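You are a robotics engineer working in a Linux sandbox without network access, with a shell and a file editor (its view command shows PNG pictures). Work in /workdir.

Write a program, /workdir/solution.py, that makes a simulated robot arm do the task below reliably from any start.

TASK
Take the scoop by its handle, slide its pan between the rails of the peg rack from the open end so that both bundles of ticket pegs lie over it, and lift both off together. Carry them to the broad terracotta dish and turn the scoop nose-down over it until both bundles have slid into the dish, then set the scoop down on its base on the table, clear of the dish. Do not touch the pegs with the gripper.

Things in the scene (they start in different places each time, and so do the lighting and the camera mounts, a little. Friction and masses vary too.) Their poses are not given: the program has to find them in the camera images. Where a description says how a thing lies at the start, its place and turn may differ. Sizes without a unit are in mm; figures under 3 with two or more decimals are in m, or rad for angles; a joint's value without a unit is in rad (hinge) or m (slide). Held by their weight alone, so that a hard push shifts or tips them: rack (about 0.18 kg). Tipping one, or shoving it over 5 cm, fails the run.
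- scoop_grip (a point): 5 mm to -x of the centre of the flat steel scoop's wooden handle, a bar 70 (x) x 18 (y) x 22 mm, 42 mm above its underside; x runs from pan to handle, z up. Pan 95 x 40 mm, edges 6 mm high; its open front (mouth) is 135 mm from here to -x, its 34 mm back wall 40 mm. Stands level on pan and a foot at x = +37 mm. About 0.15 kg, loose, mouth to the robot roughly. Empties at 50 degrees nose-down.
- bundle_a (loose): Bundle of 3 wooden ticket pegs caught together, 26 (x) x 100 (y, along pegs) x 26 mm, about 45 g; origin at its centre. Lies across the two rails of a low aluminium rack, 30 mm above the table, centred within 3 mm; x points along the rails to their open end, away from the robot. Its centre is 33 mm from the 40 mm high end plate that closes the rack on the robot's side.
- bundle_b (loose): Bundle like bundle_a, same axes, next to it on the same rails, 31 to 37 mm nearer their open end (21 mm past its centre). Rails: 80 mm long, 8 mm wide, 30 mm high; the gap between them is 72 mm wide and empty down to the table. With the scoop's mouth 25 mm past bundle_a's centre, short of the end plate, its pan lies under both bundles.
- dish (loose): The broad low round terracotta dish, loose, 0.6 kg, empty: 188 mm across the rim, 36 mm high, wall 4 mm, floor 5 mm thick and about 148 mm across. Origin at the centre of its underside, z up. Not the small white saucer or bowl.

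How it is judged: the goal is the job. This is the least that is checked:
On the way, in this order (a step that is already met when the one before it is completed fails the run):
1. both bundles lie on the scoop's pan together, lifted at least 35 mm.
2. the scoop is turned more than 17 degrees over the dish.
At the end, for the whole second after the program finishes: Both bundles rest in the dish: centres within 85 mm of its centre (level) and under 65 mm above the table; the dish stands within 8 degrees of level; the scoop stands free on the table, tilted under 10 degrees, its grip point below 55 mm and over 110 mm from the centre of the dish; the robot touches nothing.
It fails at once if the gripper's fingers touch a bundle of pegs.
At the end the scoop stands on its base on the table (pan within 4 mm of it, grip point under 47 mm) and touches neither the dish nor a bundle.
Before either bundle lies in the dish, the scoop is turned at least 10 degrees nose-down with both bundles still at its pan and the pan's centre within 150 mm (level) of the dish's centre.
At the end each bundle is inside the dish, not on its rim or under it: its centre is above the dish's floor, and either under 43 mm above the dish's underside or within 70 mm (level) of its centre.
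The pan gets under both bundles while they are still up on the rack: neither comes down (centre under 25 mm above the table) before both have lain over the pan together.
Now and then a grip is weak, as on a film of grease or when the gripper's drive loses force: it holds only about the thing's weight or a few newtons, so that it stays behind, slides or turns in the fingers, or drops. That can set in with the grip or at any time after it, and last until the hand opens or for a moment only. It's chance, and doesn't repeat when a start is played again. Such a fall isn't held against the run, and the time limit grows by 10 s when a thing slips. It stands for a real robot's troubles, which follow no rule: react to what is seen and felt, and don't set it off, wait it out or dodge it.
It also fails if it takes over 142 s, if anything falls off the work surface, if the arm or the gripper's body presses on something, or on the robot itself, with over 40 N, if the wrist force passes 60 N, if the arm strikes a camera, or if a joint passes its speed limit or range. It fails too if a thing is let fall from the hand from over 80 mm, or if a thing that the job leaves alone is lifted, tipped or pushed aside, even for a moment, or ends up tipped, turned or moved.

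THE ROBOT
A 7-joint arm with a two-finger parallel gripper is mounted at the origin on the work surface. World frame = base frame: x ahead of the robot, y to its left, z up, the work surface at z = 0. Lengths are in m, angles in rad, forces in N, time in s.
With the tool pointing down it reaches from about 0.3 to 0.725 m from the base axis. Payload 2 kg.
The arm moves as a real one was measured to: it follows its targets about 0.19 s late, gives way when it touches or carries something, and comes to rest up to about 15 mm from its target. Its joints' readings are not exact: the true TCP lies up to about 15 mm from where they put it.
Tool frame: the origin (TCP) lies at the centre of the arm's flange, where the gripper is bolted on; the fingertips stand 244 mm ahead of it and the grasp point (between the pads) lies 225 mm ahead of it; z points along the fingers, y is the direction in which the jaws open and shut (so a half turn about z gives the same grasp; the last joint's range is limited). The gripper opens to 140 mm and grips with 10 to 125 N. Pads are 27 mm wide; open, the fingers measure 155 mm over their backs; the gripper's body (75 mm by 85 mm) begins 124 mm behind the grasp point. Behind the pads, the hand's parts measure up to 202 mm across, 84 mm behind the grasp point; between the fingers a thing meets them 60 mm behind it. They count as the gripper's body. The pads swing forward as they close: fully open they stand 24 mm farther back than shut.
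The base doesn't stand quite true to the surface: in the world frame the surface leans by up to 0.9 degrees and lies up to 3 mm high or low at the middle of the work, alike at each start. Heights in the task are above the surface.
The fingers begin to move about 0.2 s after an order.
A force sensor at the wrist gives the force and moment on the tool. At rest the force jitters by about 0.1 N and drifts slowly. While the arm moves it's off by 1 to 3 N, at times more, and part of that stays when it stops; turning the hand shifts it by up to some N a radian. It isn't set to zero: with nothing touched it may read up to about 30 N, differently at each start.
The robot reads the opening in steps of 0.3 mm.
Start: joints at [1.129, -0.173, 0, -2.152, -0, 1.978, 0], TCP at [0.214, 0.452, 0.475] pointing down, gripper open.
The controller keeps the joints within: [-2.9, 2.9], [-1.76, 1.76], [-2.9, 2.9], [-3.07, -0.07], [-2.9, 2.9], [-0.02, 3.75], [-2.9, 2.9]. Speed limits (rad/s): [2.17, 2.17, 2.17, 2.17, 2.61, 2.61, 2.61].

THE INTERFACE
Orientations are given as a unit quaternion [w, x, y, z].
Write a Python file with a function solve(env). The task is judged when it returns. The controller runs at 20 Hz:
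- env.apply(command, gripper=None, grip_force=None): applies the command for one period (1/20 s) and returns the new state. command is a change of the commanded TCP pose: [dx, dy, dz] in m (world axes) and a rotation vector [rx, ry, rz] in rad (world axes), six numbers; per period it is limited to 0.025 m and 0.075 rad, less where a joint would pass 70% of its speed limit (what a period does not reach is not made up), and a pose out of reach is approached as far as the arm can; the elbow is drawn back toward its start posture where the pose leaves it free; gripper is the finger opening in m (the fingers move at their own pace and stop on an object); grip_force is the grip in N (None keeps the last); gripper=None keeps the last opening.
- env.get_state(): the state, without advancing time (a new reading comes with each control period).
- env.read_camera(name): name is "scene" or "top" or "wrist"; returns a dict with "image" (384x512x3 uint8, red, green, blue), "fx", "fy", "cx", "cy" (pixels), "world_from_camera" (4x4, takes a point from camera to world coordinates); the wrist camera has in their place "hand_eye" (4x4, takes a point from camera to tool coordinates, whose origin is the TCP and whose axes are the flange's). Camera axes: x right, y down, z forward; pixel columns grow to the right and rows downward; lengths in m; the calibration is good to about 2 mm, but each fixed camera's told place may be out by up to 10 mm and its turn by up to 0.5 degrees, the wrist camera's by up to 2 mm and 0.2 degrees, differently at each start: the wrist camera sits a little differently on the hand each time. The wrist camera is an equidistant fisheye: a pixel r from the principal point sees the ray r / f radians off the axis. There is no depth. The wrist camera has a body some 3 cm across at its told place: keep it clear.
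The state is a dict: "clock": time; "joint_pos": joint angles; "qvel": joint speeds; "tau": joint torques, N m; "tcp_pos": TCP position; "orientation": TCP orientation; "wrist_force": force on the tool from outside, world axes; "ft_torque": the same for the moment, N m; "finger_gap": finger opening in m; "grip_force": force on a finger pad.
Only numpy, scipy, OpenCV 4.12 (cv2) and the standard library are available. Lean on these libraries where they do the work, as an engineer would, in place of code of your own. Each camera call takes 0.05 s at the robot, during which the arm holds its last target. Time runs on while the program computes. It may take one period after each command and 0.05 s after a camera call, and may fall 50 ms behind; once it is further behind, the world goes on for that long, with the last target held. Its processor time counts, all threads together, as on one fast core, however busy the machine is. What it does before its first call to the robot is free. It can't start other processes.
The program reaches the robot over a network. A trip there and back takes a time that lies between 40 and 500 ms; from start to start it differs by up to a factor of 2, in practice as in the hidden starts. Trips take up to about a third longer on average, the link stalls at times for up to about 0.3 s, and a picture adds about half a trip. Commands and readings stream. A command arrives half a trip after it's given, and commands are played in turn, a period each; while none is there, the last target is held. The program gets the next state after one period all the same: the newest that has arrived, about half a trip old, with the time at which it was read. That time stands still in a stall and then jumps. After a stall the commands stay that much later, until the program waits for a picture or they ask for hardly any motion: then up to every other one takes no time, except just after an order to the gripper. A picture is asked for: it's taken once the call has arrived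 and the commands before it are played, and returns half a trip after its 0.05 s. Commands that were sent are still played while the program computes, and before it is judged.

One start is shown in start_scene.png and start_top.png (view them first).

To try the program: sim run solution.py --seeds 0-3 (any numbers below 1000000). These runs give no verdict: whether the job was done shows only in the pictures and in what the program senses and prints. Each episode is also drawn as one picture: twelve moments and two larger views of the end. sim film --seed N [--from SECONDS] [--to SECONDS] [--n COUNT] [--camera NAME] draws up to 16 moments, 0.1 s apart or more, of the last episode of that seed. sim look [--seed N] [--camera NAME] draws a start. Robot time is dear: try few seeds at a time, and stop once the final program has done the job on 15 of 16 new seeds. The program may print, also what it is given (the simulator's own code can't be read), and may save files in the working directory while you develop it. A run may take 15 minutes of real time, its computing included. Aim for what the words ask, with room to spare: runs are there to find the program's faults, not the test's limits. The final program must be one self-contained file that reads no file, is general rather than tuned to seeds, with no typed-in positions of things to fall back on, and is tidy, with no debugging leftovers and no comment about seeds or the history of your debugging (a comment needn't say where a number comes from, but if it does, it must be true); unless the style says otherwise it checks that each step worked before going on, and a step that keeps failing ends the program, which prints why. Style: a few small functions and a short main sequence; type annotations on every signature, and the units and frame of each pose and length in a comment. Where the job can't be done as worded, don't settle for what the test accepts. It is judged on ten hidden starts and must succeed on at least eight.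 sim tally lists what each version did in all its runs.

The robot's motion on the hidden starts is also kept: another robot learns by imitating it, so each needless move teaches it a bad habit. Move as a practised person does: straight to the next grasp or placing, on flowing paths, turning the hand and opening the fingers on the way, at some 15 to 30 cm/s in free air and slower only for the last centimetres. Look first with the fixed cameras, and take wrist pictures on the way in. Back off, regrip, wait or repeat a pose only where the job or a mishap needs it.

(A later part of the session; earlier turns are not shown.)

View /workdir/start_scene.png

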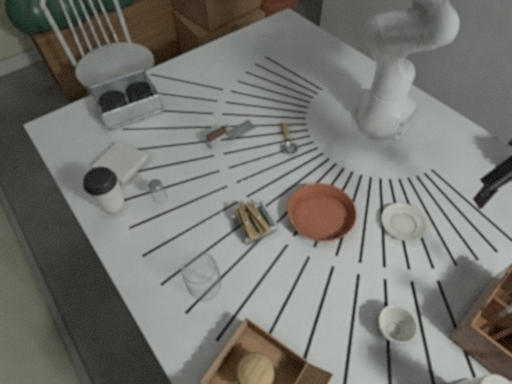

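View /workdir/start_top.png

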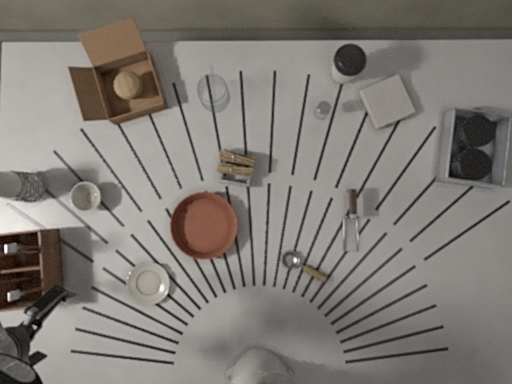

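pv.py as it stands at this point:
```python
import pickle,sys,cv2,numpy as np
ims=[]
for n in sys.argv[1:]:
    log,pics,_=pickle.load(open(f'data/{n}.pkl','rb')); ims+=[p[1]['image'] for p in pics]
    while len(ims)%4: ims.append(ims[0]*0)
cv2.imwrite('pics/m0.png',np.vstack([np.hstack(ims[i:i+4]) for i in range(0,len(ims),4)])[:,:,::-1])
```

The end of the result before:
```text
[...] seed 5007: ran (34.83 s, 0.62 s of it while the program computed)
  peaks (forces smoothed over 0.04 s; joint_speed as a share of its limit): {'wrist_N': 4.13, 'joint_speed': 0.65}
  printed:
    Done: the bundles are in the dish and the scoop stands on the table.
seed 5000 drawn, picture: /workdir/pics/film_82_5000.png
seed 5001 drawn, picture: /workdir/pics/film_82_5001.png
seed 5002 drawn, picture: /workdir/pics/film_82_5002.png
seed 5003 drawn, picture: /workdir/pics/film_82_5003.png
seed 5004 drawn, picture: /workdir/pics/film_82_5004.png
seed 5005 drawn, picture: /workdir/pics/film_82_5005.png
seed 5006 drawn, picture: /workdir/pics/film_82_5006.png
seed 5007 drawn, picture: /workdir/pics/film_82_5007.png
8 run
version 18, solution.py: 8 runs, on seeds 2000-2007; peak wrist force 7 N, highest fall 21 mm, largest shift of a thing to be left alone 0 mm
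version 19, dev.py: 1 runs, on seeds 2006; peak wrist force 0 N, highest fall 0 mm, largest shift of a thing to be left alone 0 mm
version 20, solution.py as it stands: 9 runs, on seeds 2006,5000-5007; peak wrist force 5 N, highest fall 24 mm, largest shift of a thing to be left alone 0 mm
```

```bash
cd /workdir && cat > ends.py <<'E'
import cv2,sys,numpy as np
ims=[]
for f in sys.argv[1:]:
    im=cv2.resize(cv2.imread(f)[675:],None,fx=.75,fy=.75,interpolation=cv2.INTER_AREA); cv2.putText(im,f[-8:-4],(380,30),0,.8,(0,0,255),2); ims.append(im)
while len(ims)%2: ims.append(ims[0]*0)
cv2.imwrite('pics/m0.png',np.vstack([np.hstack(ims[i:i+2]) for i in range(0,len(ims),2)]))
E
python3 ends.py pics/film_82_500?.png pics/film_74_2006.png
```

View /workdir/pics/m0.png

View /workdir/pics/film_82_5000.png

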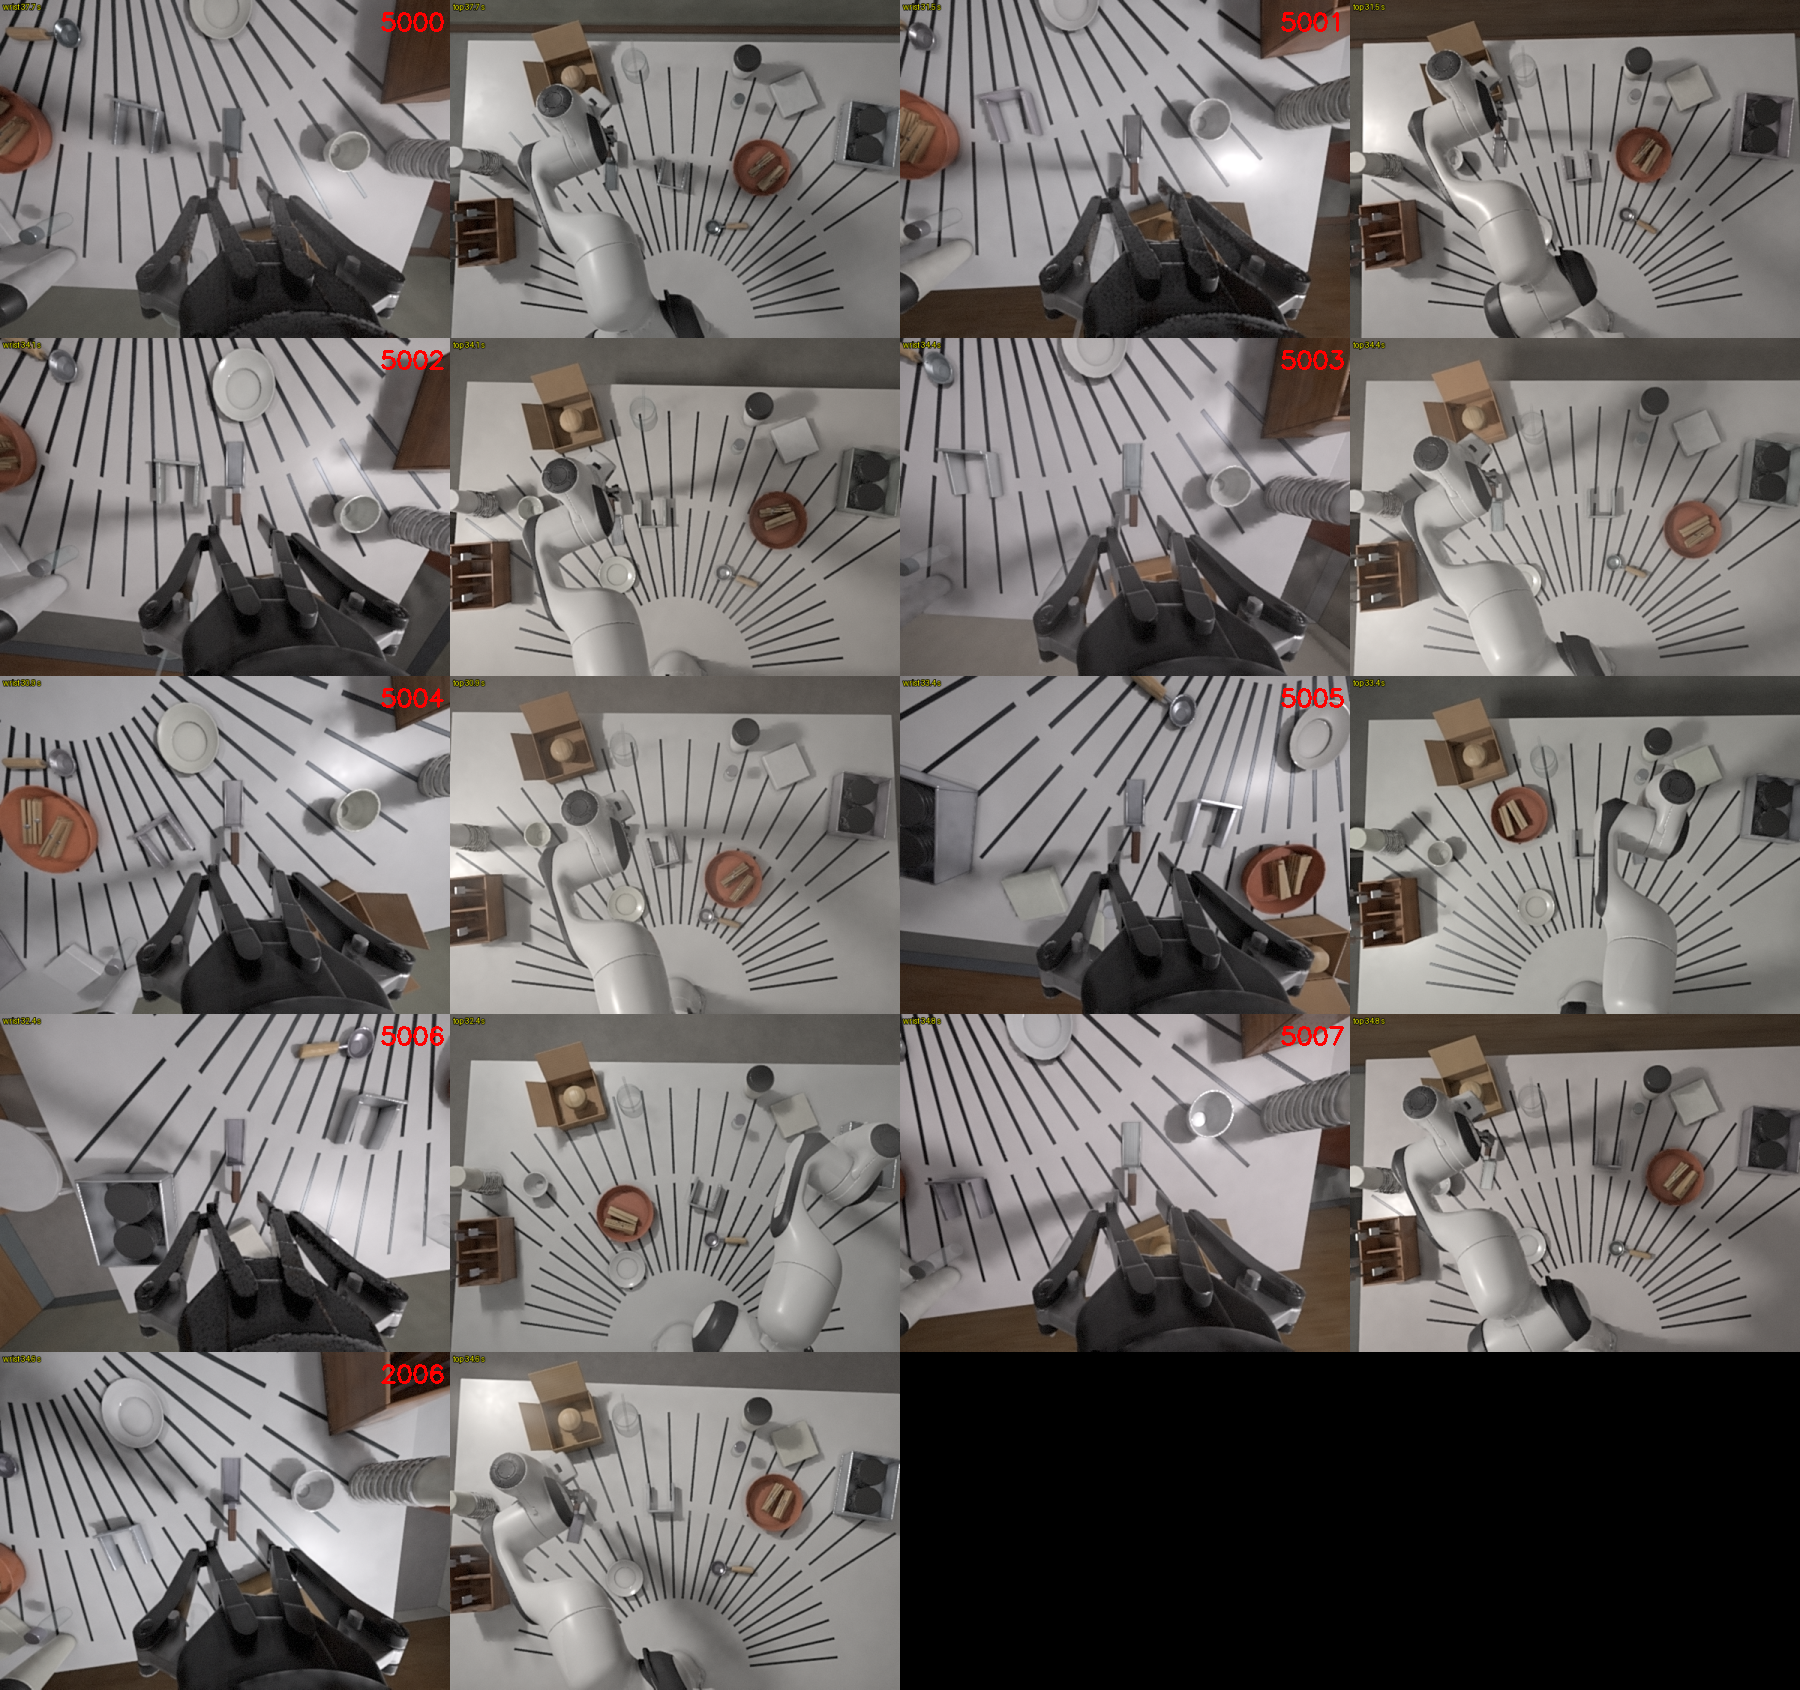

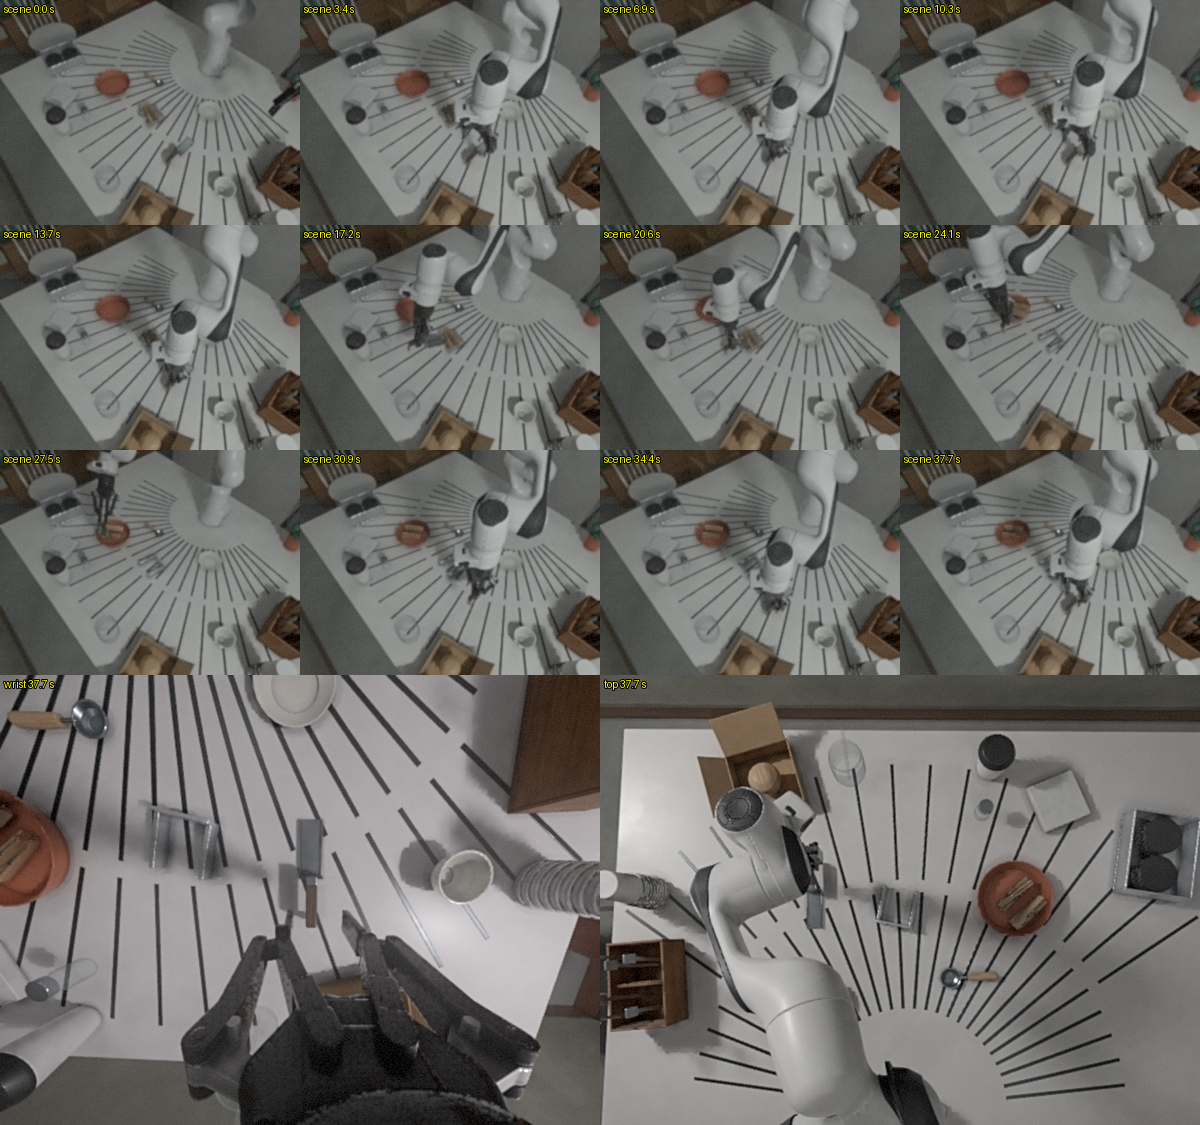

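```bash
cd /workdir && sim run solution.py --seeds 5008-5015 | tee last.log; sim tally | tail -1; python3 ends.py $(grep -o '/workdir/pics/film[^ ]*png' last.log)
```

View /workdir/pics/m0.png

```text
seed 5008: ran (38.99 s, 0.58 s of it while the program computed)
  peaks (forces smoothed over 0.04 s; joint_speed as a share of its limit): {'wrist_N': 5.32, 'joint_speed': 0.46}
  printed:
    Done: the bundles are in the dish and the scoop stands on the table.
seed 5009: ran (33.92 s, 0.59 s of it while the program computed)
  peaks (forces smoothed over 0.04 s; joint_speed as a share of its limit): {'wrist_N': 4.22, 'joint_speed': 0.57}
  printed:
    Done: the bundles are in the dish and the scoop stands on the table.
seed 5010: ran (33.49 s, 0.63 s of it while the program computed)
  peaks (forces smoothed over 0.04 s; joint_speed as a share of its limit): {'wrist_N': 5.65, 'joint_speed': 0.63}
  printed:
    Done: the bundles are in the dish and the scoop stands on the table.
seed 5011: ran (36.81 s, 0.62 s of it while the program computed)
  peaks (forces smoothed over 0.04 s; joint_speed as a share of its limit): {'wrist_N': 4.32, 'joint_speed': 0.56}
  printed:
    Done: the bundles are in the dish and the scoop stands on the table.
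seed 5012: ran (35.76 s, 0.63 s of it while the program computed)
  peaks (forces smoothed over 0.04 s; joint_speed as a share of its limit): {'wrist_N': 3.9, 'joint_speed': 0.43}
  printed:
    Done: the bundles are in the dish and the scoop stands on the table.
seed 5013: ran (36.26 s, 0.64 s of it while the program computed)
  peaks (forces smoothed over 0.04 s; joint_speed as a share of its limit): {'wrist_N': 4.83, 'joint_speed': 0.44}
  printed:
    Done: the bundles are in the dish and the scoop stands on the table.
seed 5014: ran (32.91 s, 0.62 s of it while the program computed)
  peaks (forces smoothed over 0.04 s; joint_speed as a share of its limit): {'wrist_N': 3.63, 'joint_speed': 0.39}
  printed:
    Done: the bundles are in the dish and the scoop stands on the table.
seed 5015: ran (34.54 s, 0.65 s of it while the program computed)
  peaks (forces smoothed over 0.04 s; joint_speed as a share of its limit): {'wrist_N': 3.91, 'joint_speed': 0.43}
  printed:
    Done: the bundles are in the dish and the scoop stands on the table.
seed 5008 drawn, picture: /workdir/pics/film_90_5008.png
seed 5009 drawn, picture: /workdir/pics/film_90_5009.png
seed 5010 drawn, picture: /workdir/pics/film_90_5010.png
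seed 5011 drawn, picture: /workdir/pics/film_90_5011.png
seed 5012 drawn, picture: /workdir/pics/film_90_5012.png
seed 5013 drawn, picture: /workdir/pics/film_90_5013.png
seed 5014 drawn, picture: /workdir/pics/film_90_5014.png
seed 5015 drawn, picture: /workdir/pics/film_90_5015.png
8 run
version 20, solution.py as it stands: 17 runs, on seeds 2006,5000-5015; peak wrist force 6 N, highest fall 25 mm, largest shift of a thing to be left alone 5 mm
```

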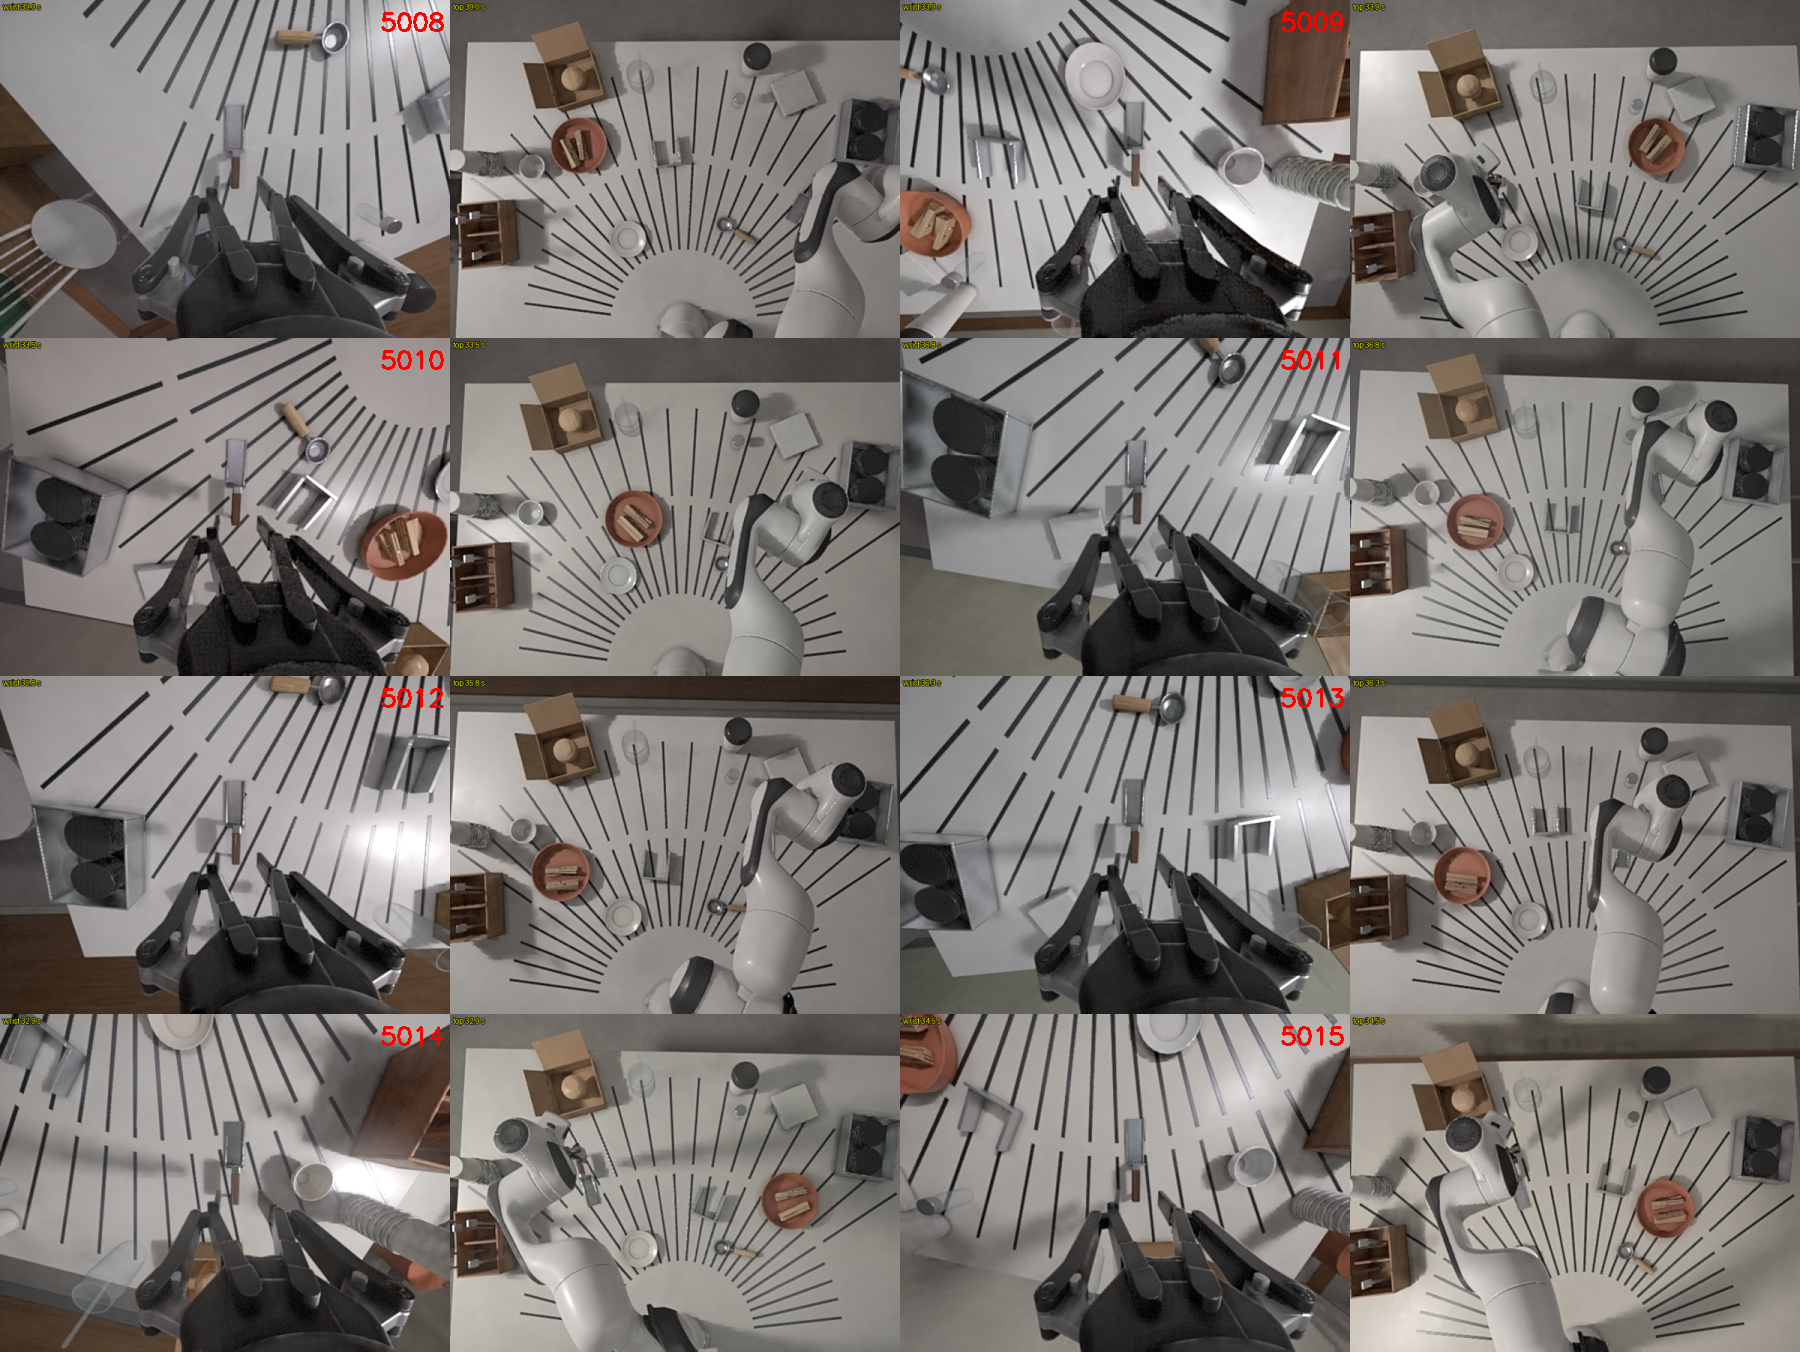

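```bash
cd /workdir && cat > d2.py <<'E'
import cv2,subprocess,numpy as np
ims=[]
for s in range(5008,5016):
    f=subprocess.check_output(f'sim look --seed {s} --camera top',shell=True,text=True).split()[-1]
    a=cv2.imread(f); b=cv2.resize(cv2.imread(f'pics/film_90_{s}.png')[675:,600:],(512,384),interpolation=cv2.INTER_AREA)
    g=lambda x:cv2.GaussianBlur(x.astype('f4'),(0,0),1)
    d=(128+3*(g(b)-g(a))).clip(0,255).astype('u1'); cv2.putText(d,str(s),(5,370),0,.8,(0,0,255),2); ims.append(d)
ims.append(d*0)
cv2.imwrite('pics/m0.png',np.vstack([np.hstack(ims[i:i+3]) for i in range(0,9,3)]))
E
python3 d2.py
```

View /workdir/pics/m0.png

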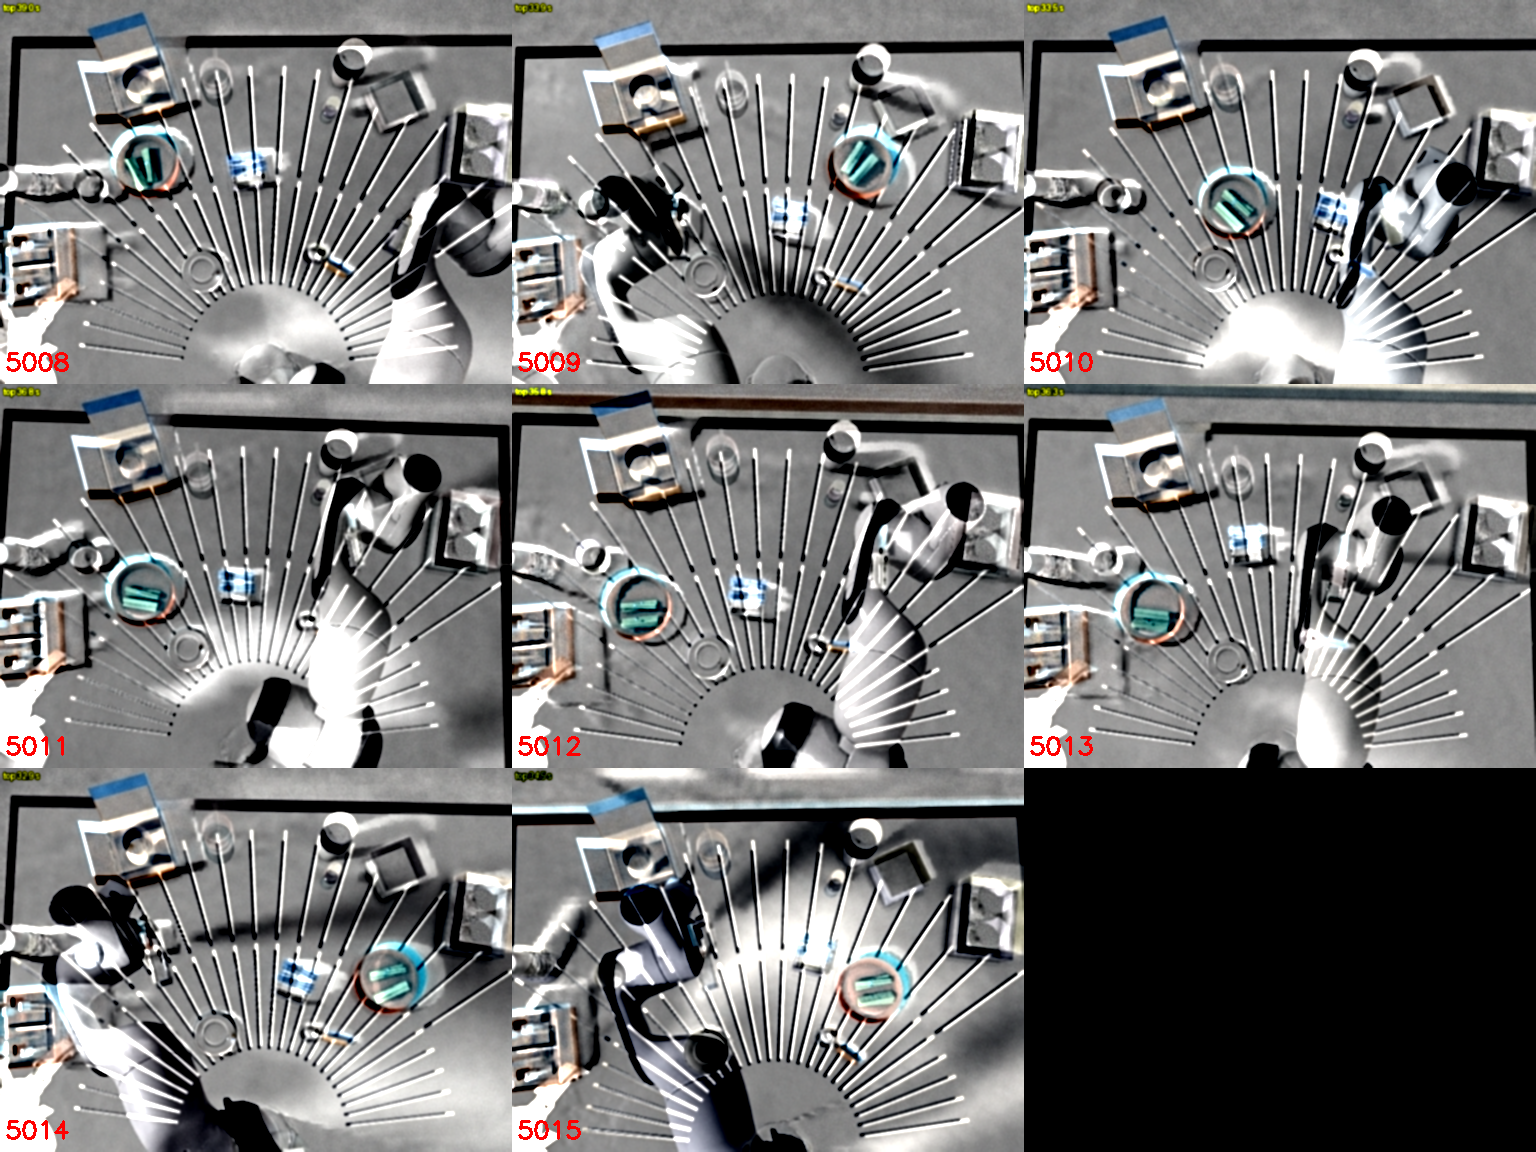

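```bash
cd /workdir && cat > d2.py <<'E'
import cv2,subprocess,numpy as np,sys
ims=[]
for s in range(5008,5016):
    f=subprocess.check_output(f'sim film --seed {s} --n 2 --camera {sys.argv[1]}',shell=True,text=True).split()[-1]
    im=cv2.imread(f); print(im.shape); w=im.shape[1]//2
    if im.shape[0]*4!=w*3: w=im.shape[0]*4//3
    a,b=im[:,:w],im[:,w:2*w]
    g=lambda x:cv2.GaussianBlur(x.astype('f4'),(0,0),.8)
    d=cv2.resize((128+3*(g(b)-g(a))).clip(0,255).astype('u1'),(600,450)); cv2.putText(d,str(s),(5,370),0,.8,(0,0,255),2); ims.append(d)
ims.append(d*0)
cv2.imwrite('pics/m0.png',np.vstack([np.hstack(ims[i:i+3]) for i in range(0,9,3)]))
E
python3 d2.py top
```

View /workdir/pics/m0.png

```text
(450, 1200, 3)
(450, 1200, 3)
(450, 1200, 3)
(450, 1200, 3)
(450, 1200, 3)
(450, 1200, 3)
(450, 1200, 3)
(450, 1200, 3)
```

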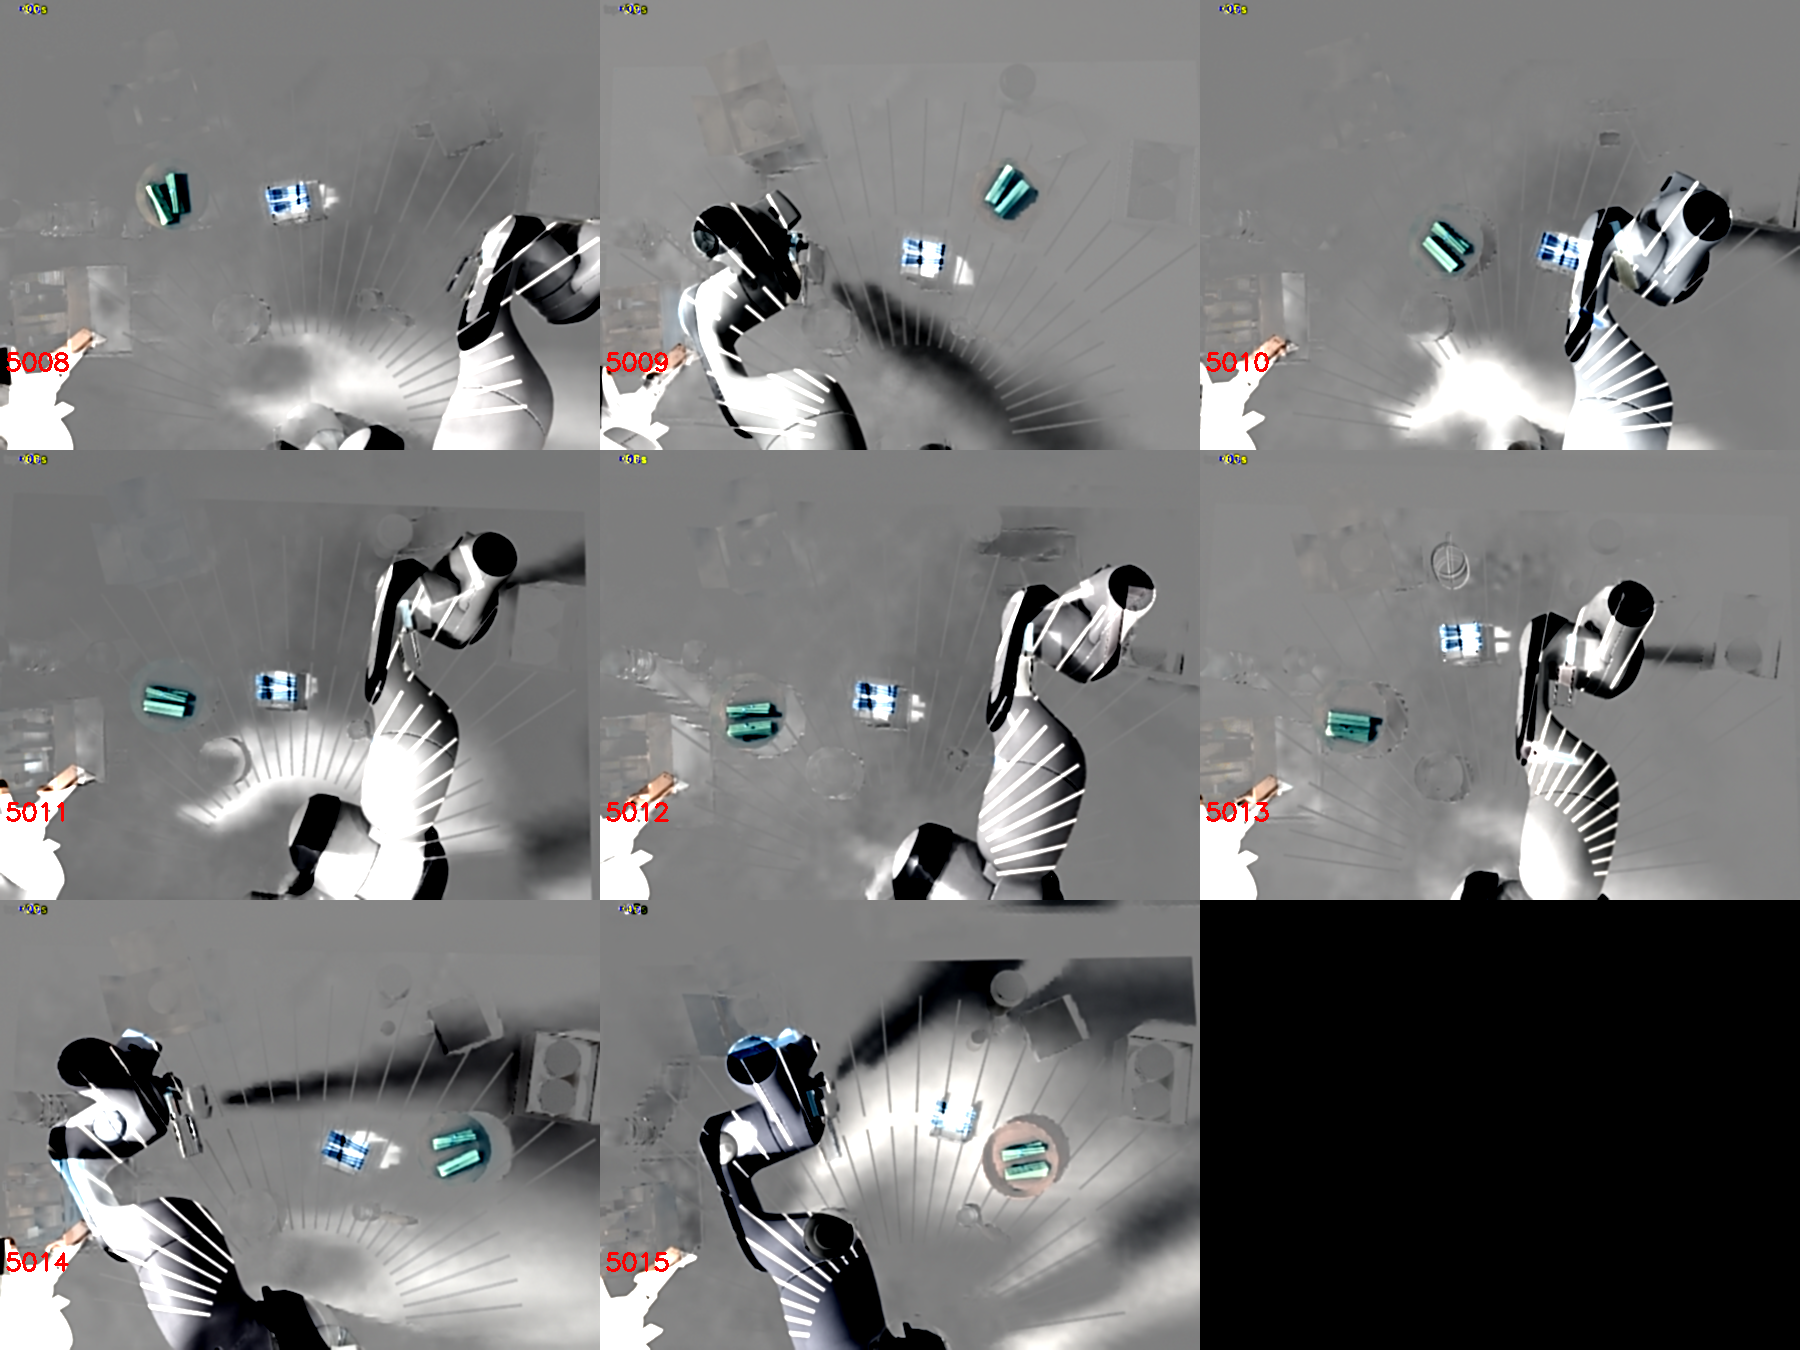

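```bash
cd /workdir && f=$(sim film --seed 5013 --from 12.5 --to 20 --n 16 --camera scene | awk '{print $NF}'); cp $f pics/a.png; f=$(sim film --seed 5013 --from 12.5 --to 20 --n 16 --camera wrist| awk '{print $NF}'); cp $f pics/b.png; cat mc.py
```

View /workdir/pics/a.png

View /workdir/pics/b.png

```text
import solution as S,io,contextlib
from util import *
np.set_printoptions(precision=3)
class Env:
    def __init__(s): s.T=pose([.214,.452,.475],1.129,0,np.pi)
    def get_state(s): return dict(tcp_pos=s.T[:3,3],orientation=Rotation.from_matrix(s.T[:3,:3]).as_quat(scalar_first=True),finger_gap=.016,wrist_force=np.zeros(3),grip_force=50)
def step(s,T,o=None):
    s.target=T
    if s.holding: s.L.append(T@inv(GRASP))
S.Arm.step=step; S.Arm.tool=lambda s:getattr(s,'target',s.env.T)
S.Arm.look=lambda s,n='':s.P.append(len(s.L)); S.Arm.fingers=lambda s,o:.016
S.search=lambda sh,b,near,*a,**k:(near,1); S.fit=lambda sh,b,g,l:(g,1)
rng=np.random.default_rng(0); U=rng.uniform; res=[]
pts=np.array([[x,y,z] for x in (.033,.04) for y in (-.009,.009) for z in np.linspace(-.042,.011,5)]+[[x,y,-.042] for x in (-.135,-.09,-.04) for y in (-.02,.02)]+[[x,y,-.019] for x in (-.014,.014) for y in (-.018,.018)])
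while len(res)<400:
    sd=rng.choice([-1,1]); r=pose([U(.42,.62),U(-.12,.14),0],U(-.42,.42)); sc=pose([U(.45,.70),sd*U(.13,.39),.042],U(-.42,.42)); d=np.array([U(.38,.62),-sd*U(.14,.41),0]); g=np.array([U(.77,.85),U(.11,.19)])
    if norm(sc[:2,3])>.73 or norm(d-r[:3,3])<.18 or norm(d)>.70 or norm(d)<.42 or sd*(sc[1,3]-r[1,3])<.13 or sd*(r[1,3]-d[1])<.1 or norm(transform(sc,np.array([.04,0,0]))[:2]-g)<.08 or norm(transform(sc,np.array([.04,0,0]))[:2]-[.735,-.18])<.06: continue
    j=Job(sc,r,d); arm=Arm(Env()); arm.L=[];arm.P=[]
    S.covered=lambda *a,**k:0 if j.poured else .06 if arm.holding else 0
    with contextlib.redirect_stdout(io.StringIO()): do_job(arm,j)
    L=np.array(arm.L); q=pts@L[:,:3,:3].transpose(0,2,1)+L[:,None,:3,3]-[0,0,.004]; o=[]
    for nm,c,rad,h in (('glass',g,.043,.098),('stir',g+[.045,0],.012,.15),('shaker',[.735,-.18],.02,.075),('cup',[U(.83,.88),U(-.24,-.19)],.043,.135),('box',[.80,.34],.075,.10)):
        dr=norm(q[...,:2]-c,axis=2)-rad; dz=q[...,2]-h; dd=np.where((dr>0)&(dz>0),np.hypot(dr,dz),np.maximum(dr,dz)).min(1); o.append((dd.min(),nm,int(np.searchsorted(arm.P,dd.argmin(),'right'))))
    res.append((min(o),coords(r)[[0,1,3]],coords(sc)[[0,1,3]],d[:2],g))
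res.sort(key=lambda x:x[0][0])
for x in res[:24]: print('%.3f'%x[0][0],*x[0][1:],*x[1:])
```

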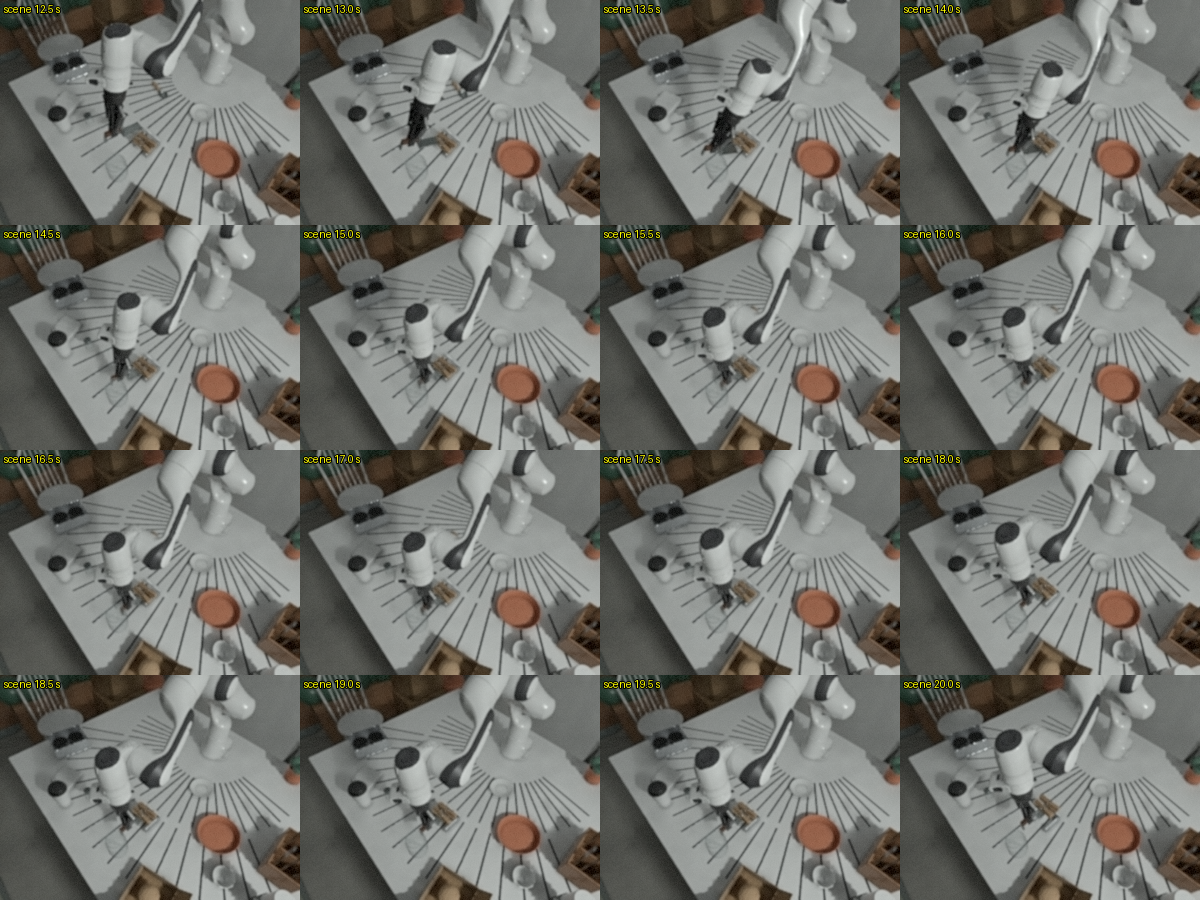

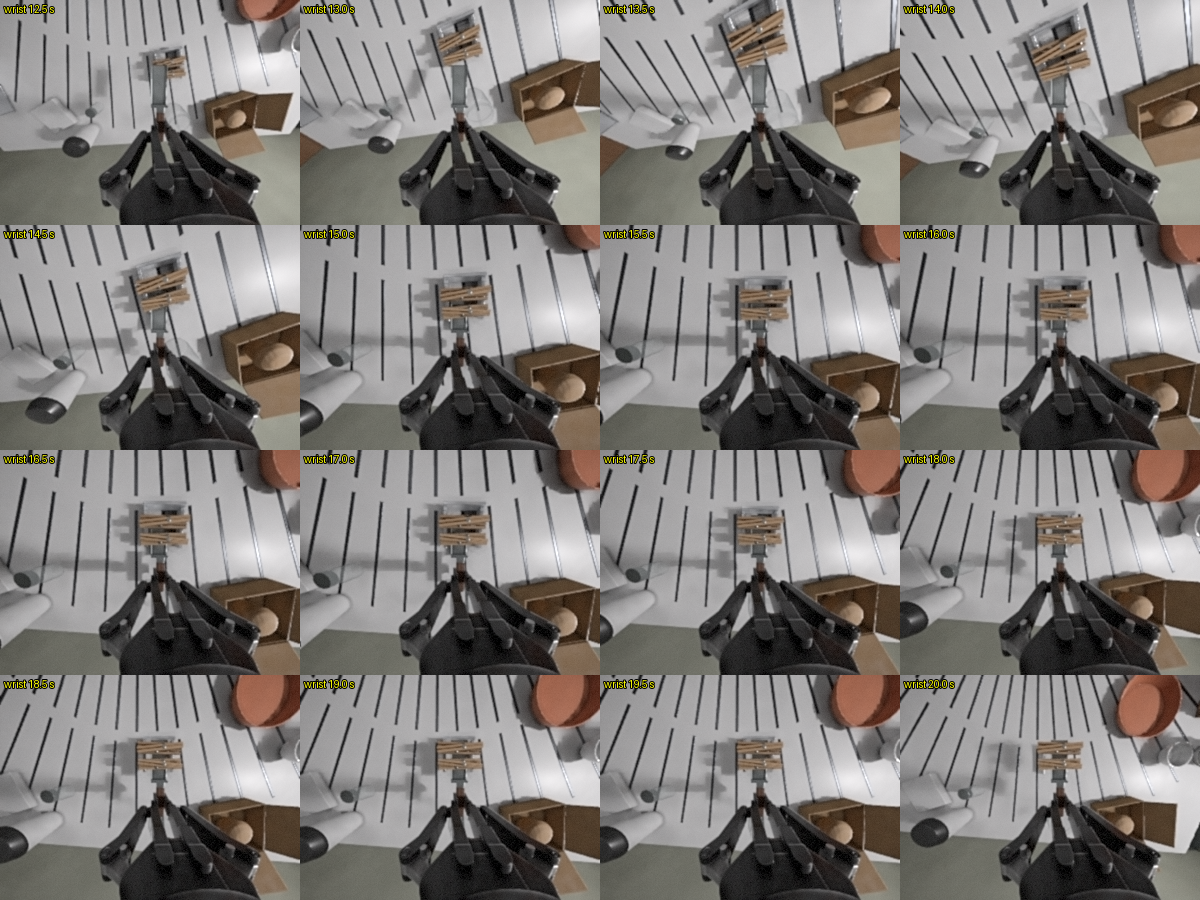

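```bash
cd /workdir && cat > d3.py <<'E'
import cv2,subprocess,numpy as np
ims=[]
for a,b in ((0,13),(13.5,14),(14.3,14.6),(15,17),(19,36)):
    f=subprocess.check_output(f'sim film --seed 5013 --from {a} --to {b} --n 2 --camera scene',shell=True,text=True).split()[-1]
    im=cv2.imread(f)
    for k in (0,600): ims.append(cv2.resize(im[270:370,k+195:k+275],None,fx=4,fy=4,interpolation=cv2.INTER_CUBIC))
for i in ims: cv2.line(i,(0,340),(320,340),(0,0,255)); cv2.line(i,(70,0),(70,400),(0,0,255))
cv2.imwrite('pics/m0.png',np.vstack([np.hstack(ims[:5]),np.hstack(ims[5:])]))
E
python3 d3.py; awk 'length>120' solution.py | wc -l; grep -nE "seed|open\(|debug" solution.py; sim tally | tail -1
```

View /workdir/pics/m0.png

```text
0
version 20, solution.py as it stands: 17 runs, on seeds 2006,5000-5015; peak wrist force 6 N, highest fall 25 mm, largest shift of a thing to be left alone 5 mm
```

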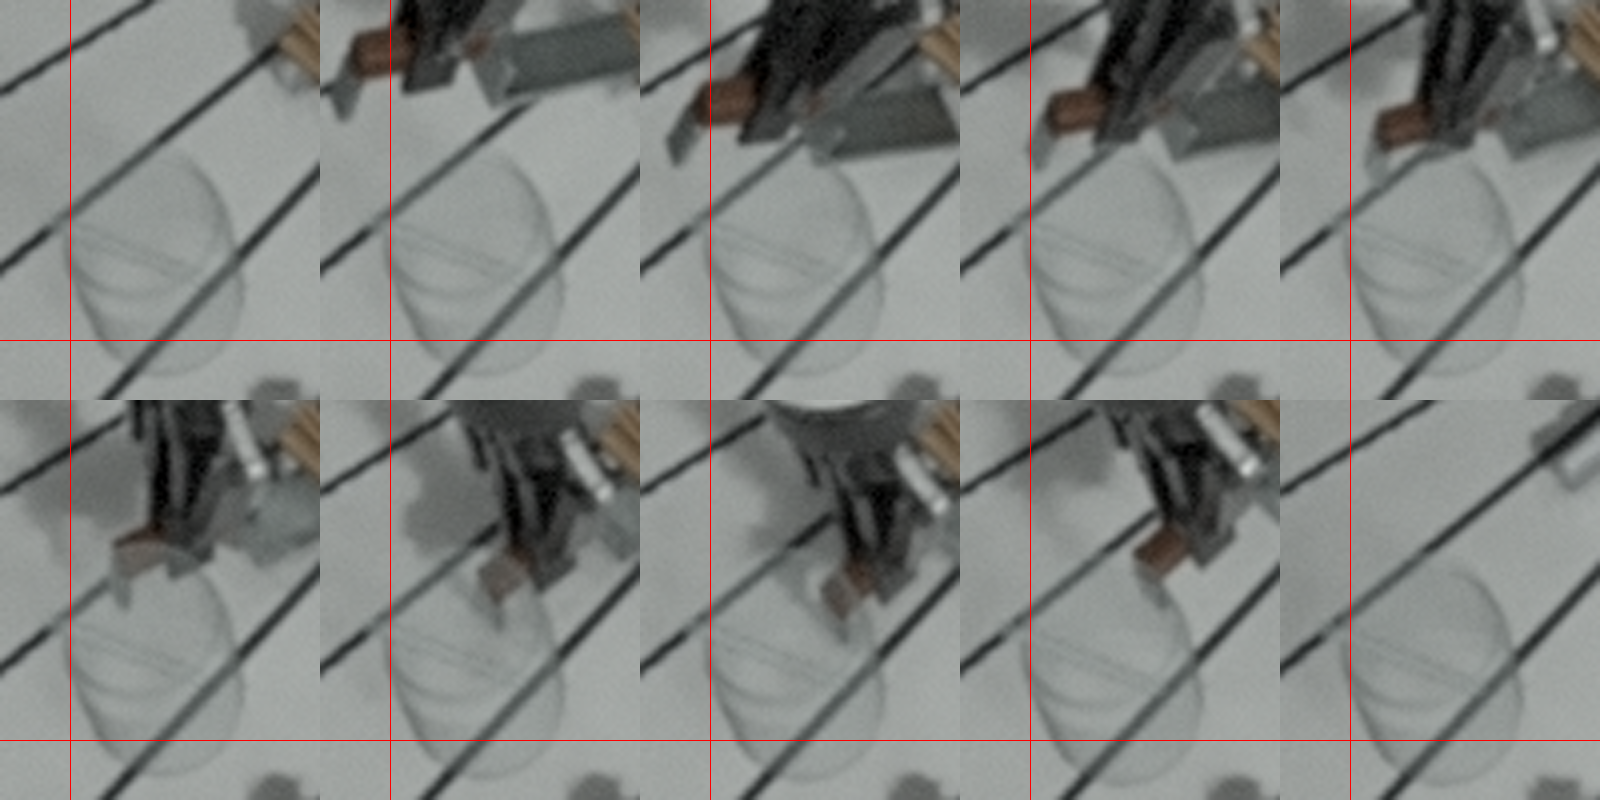

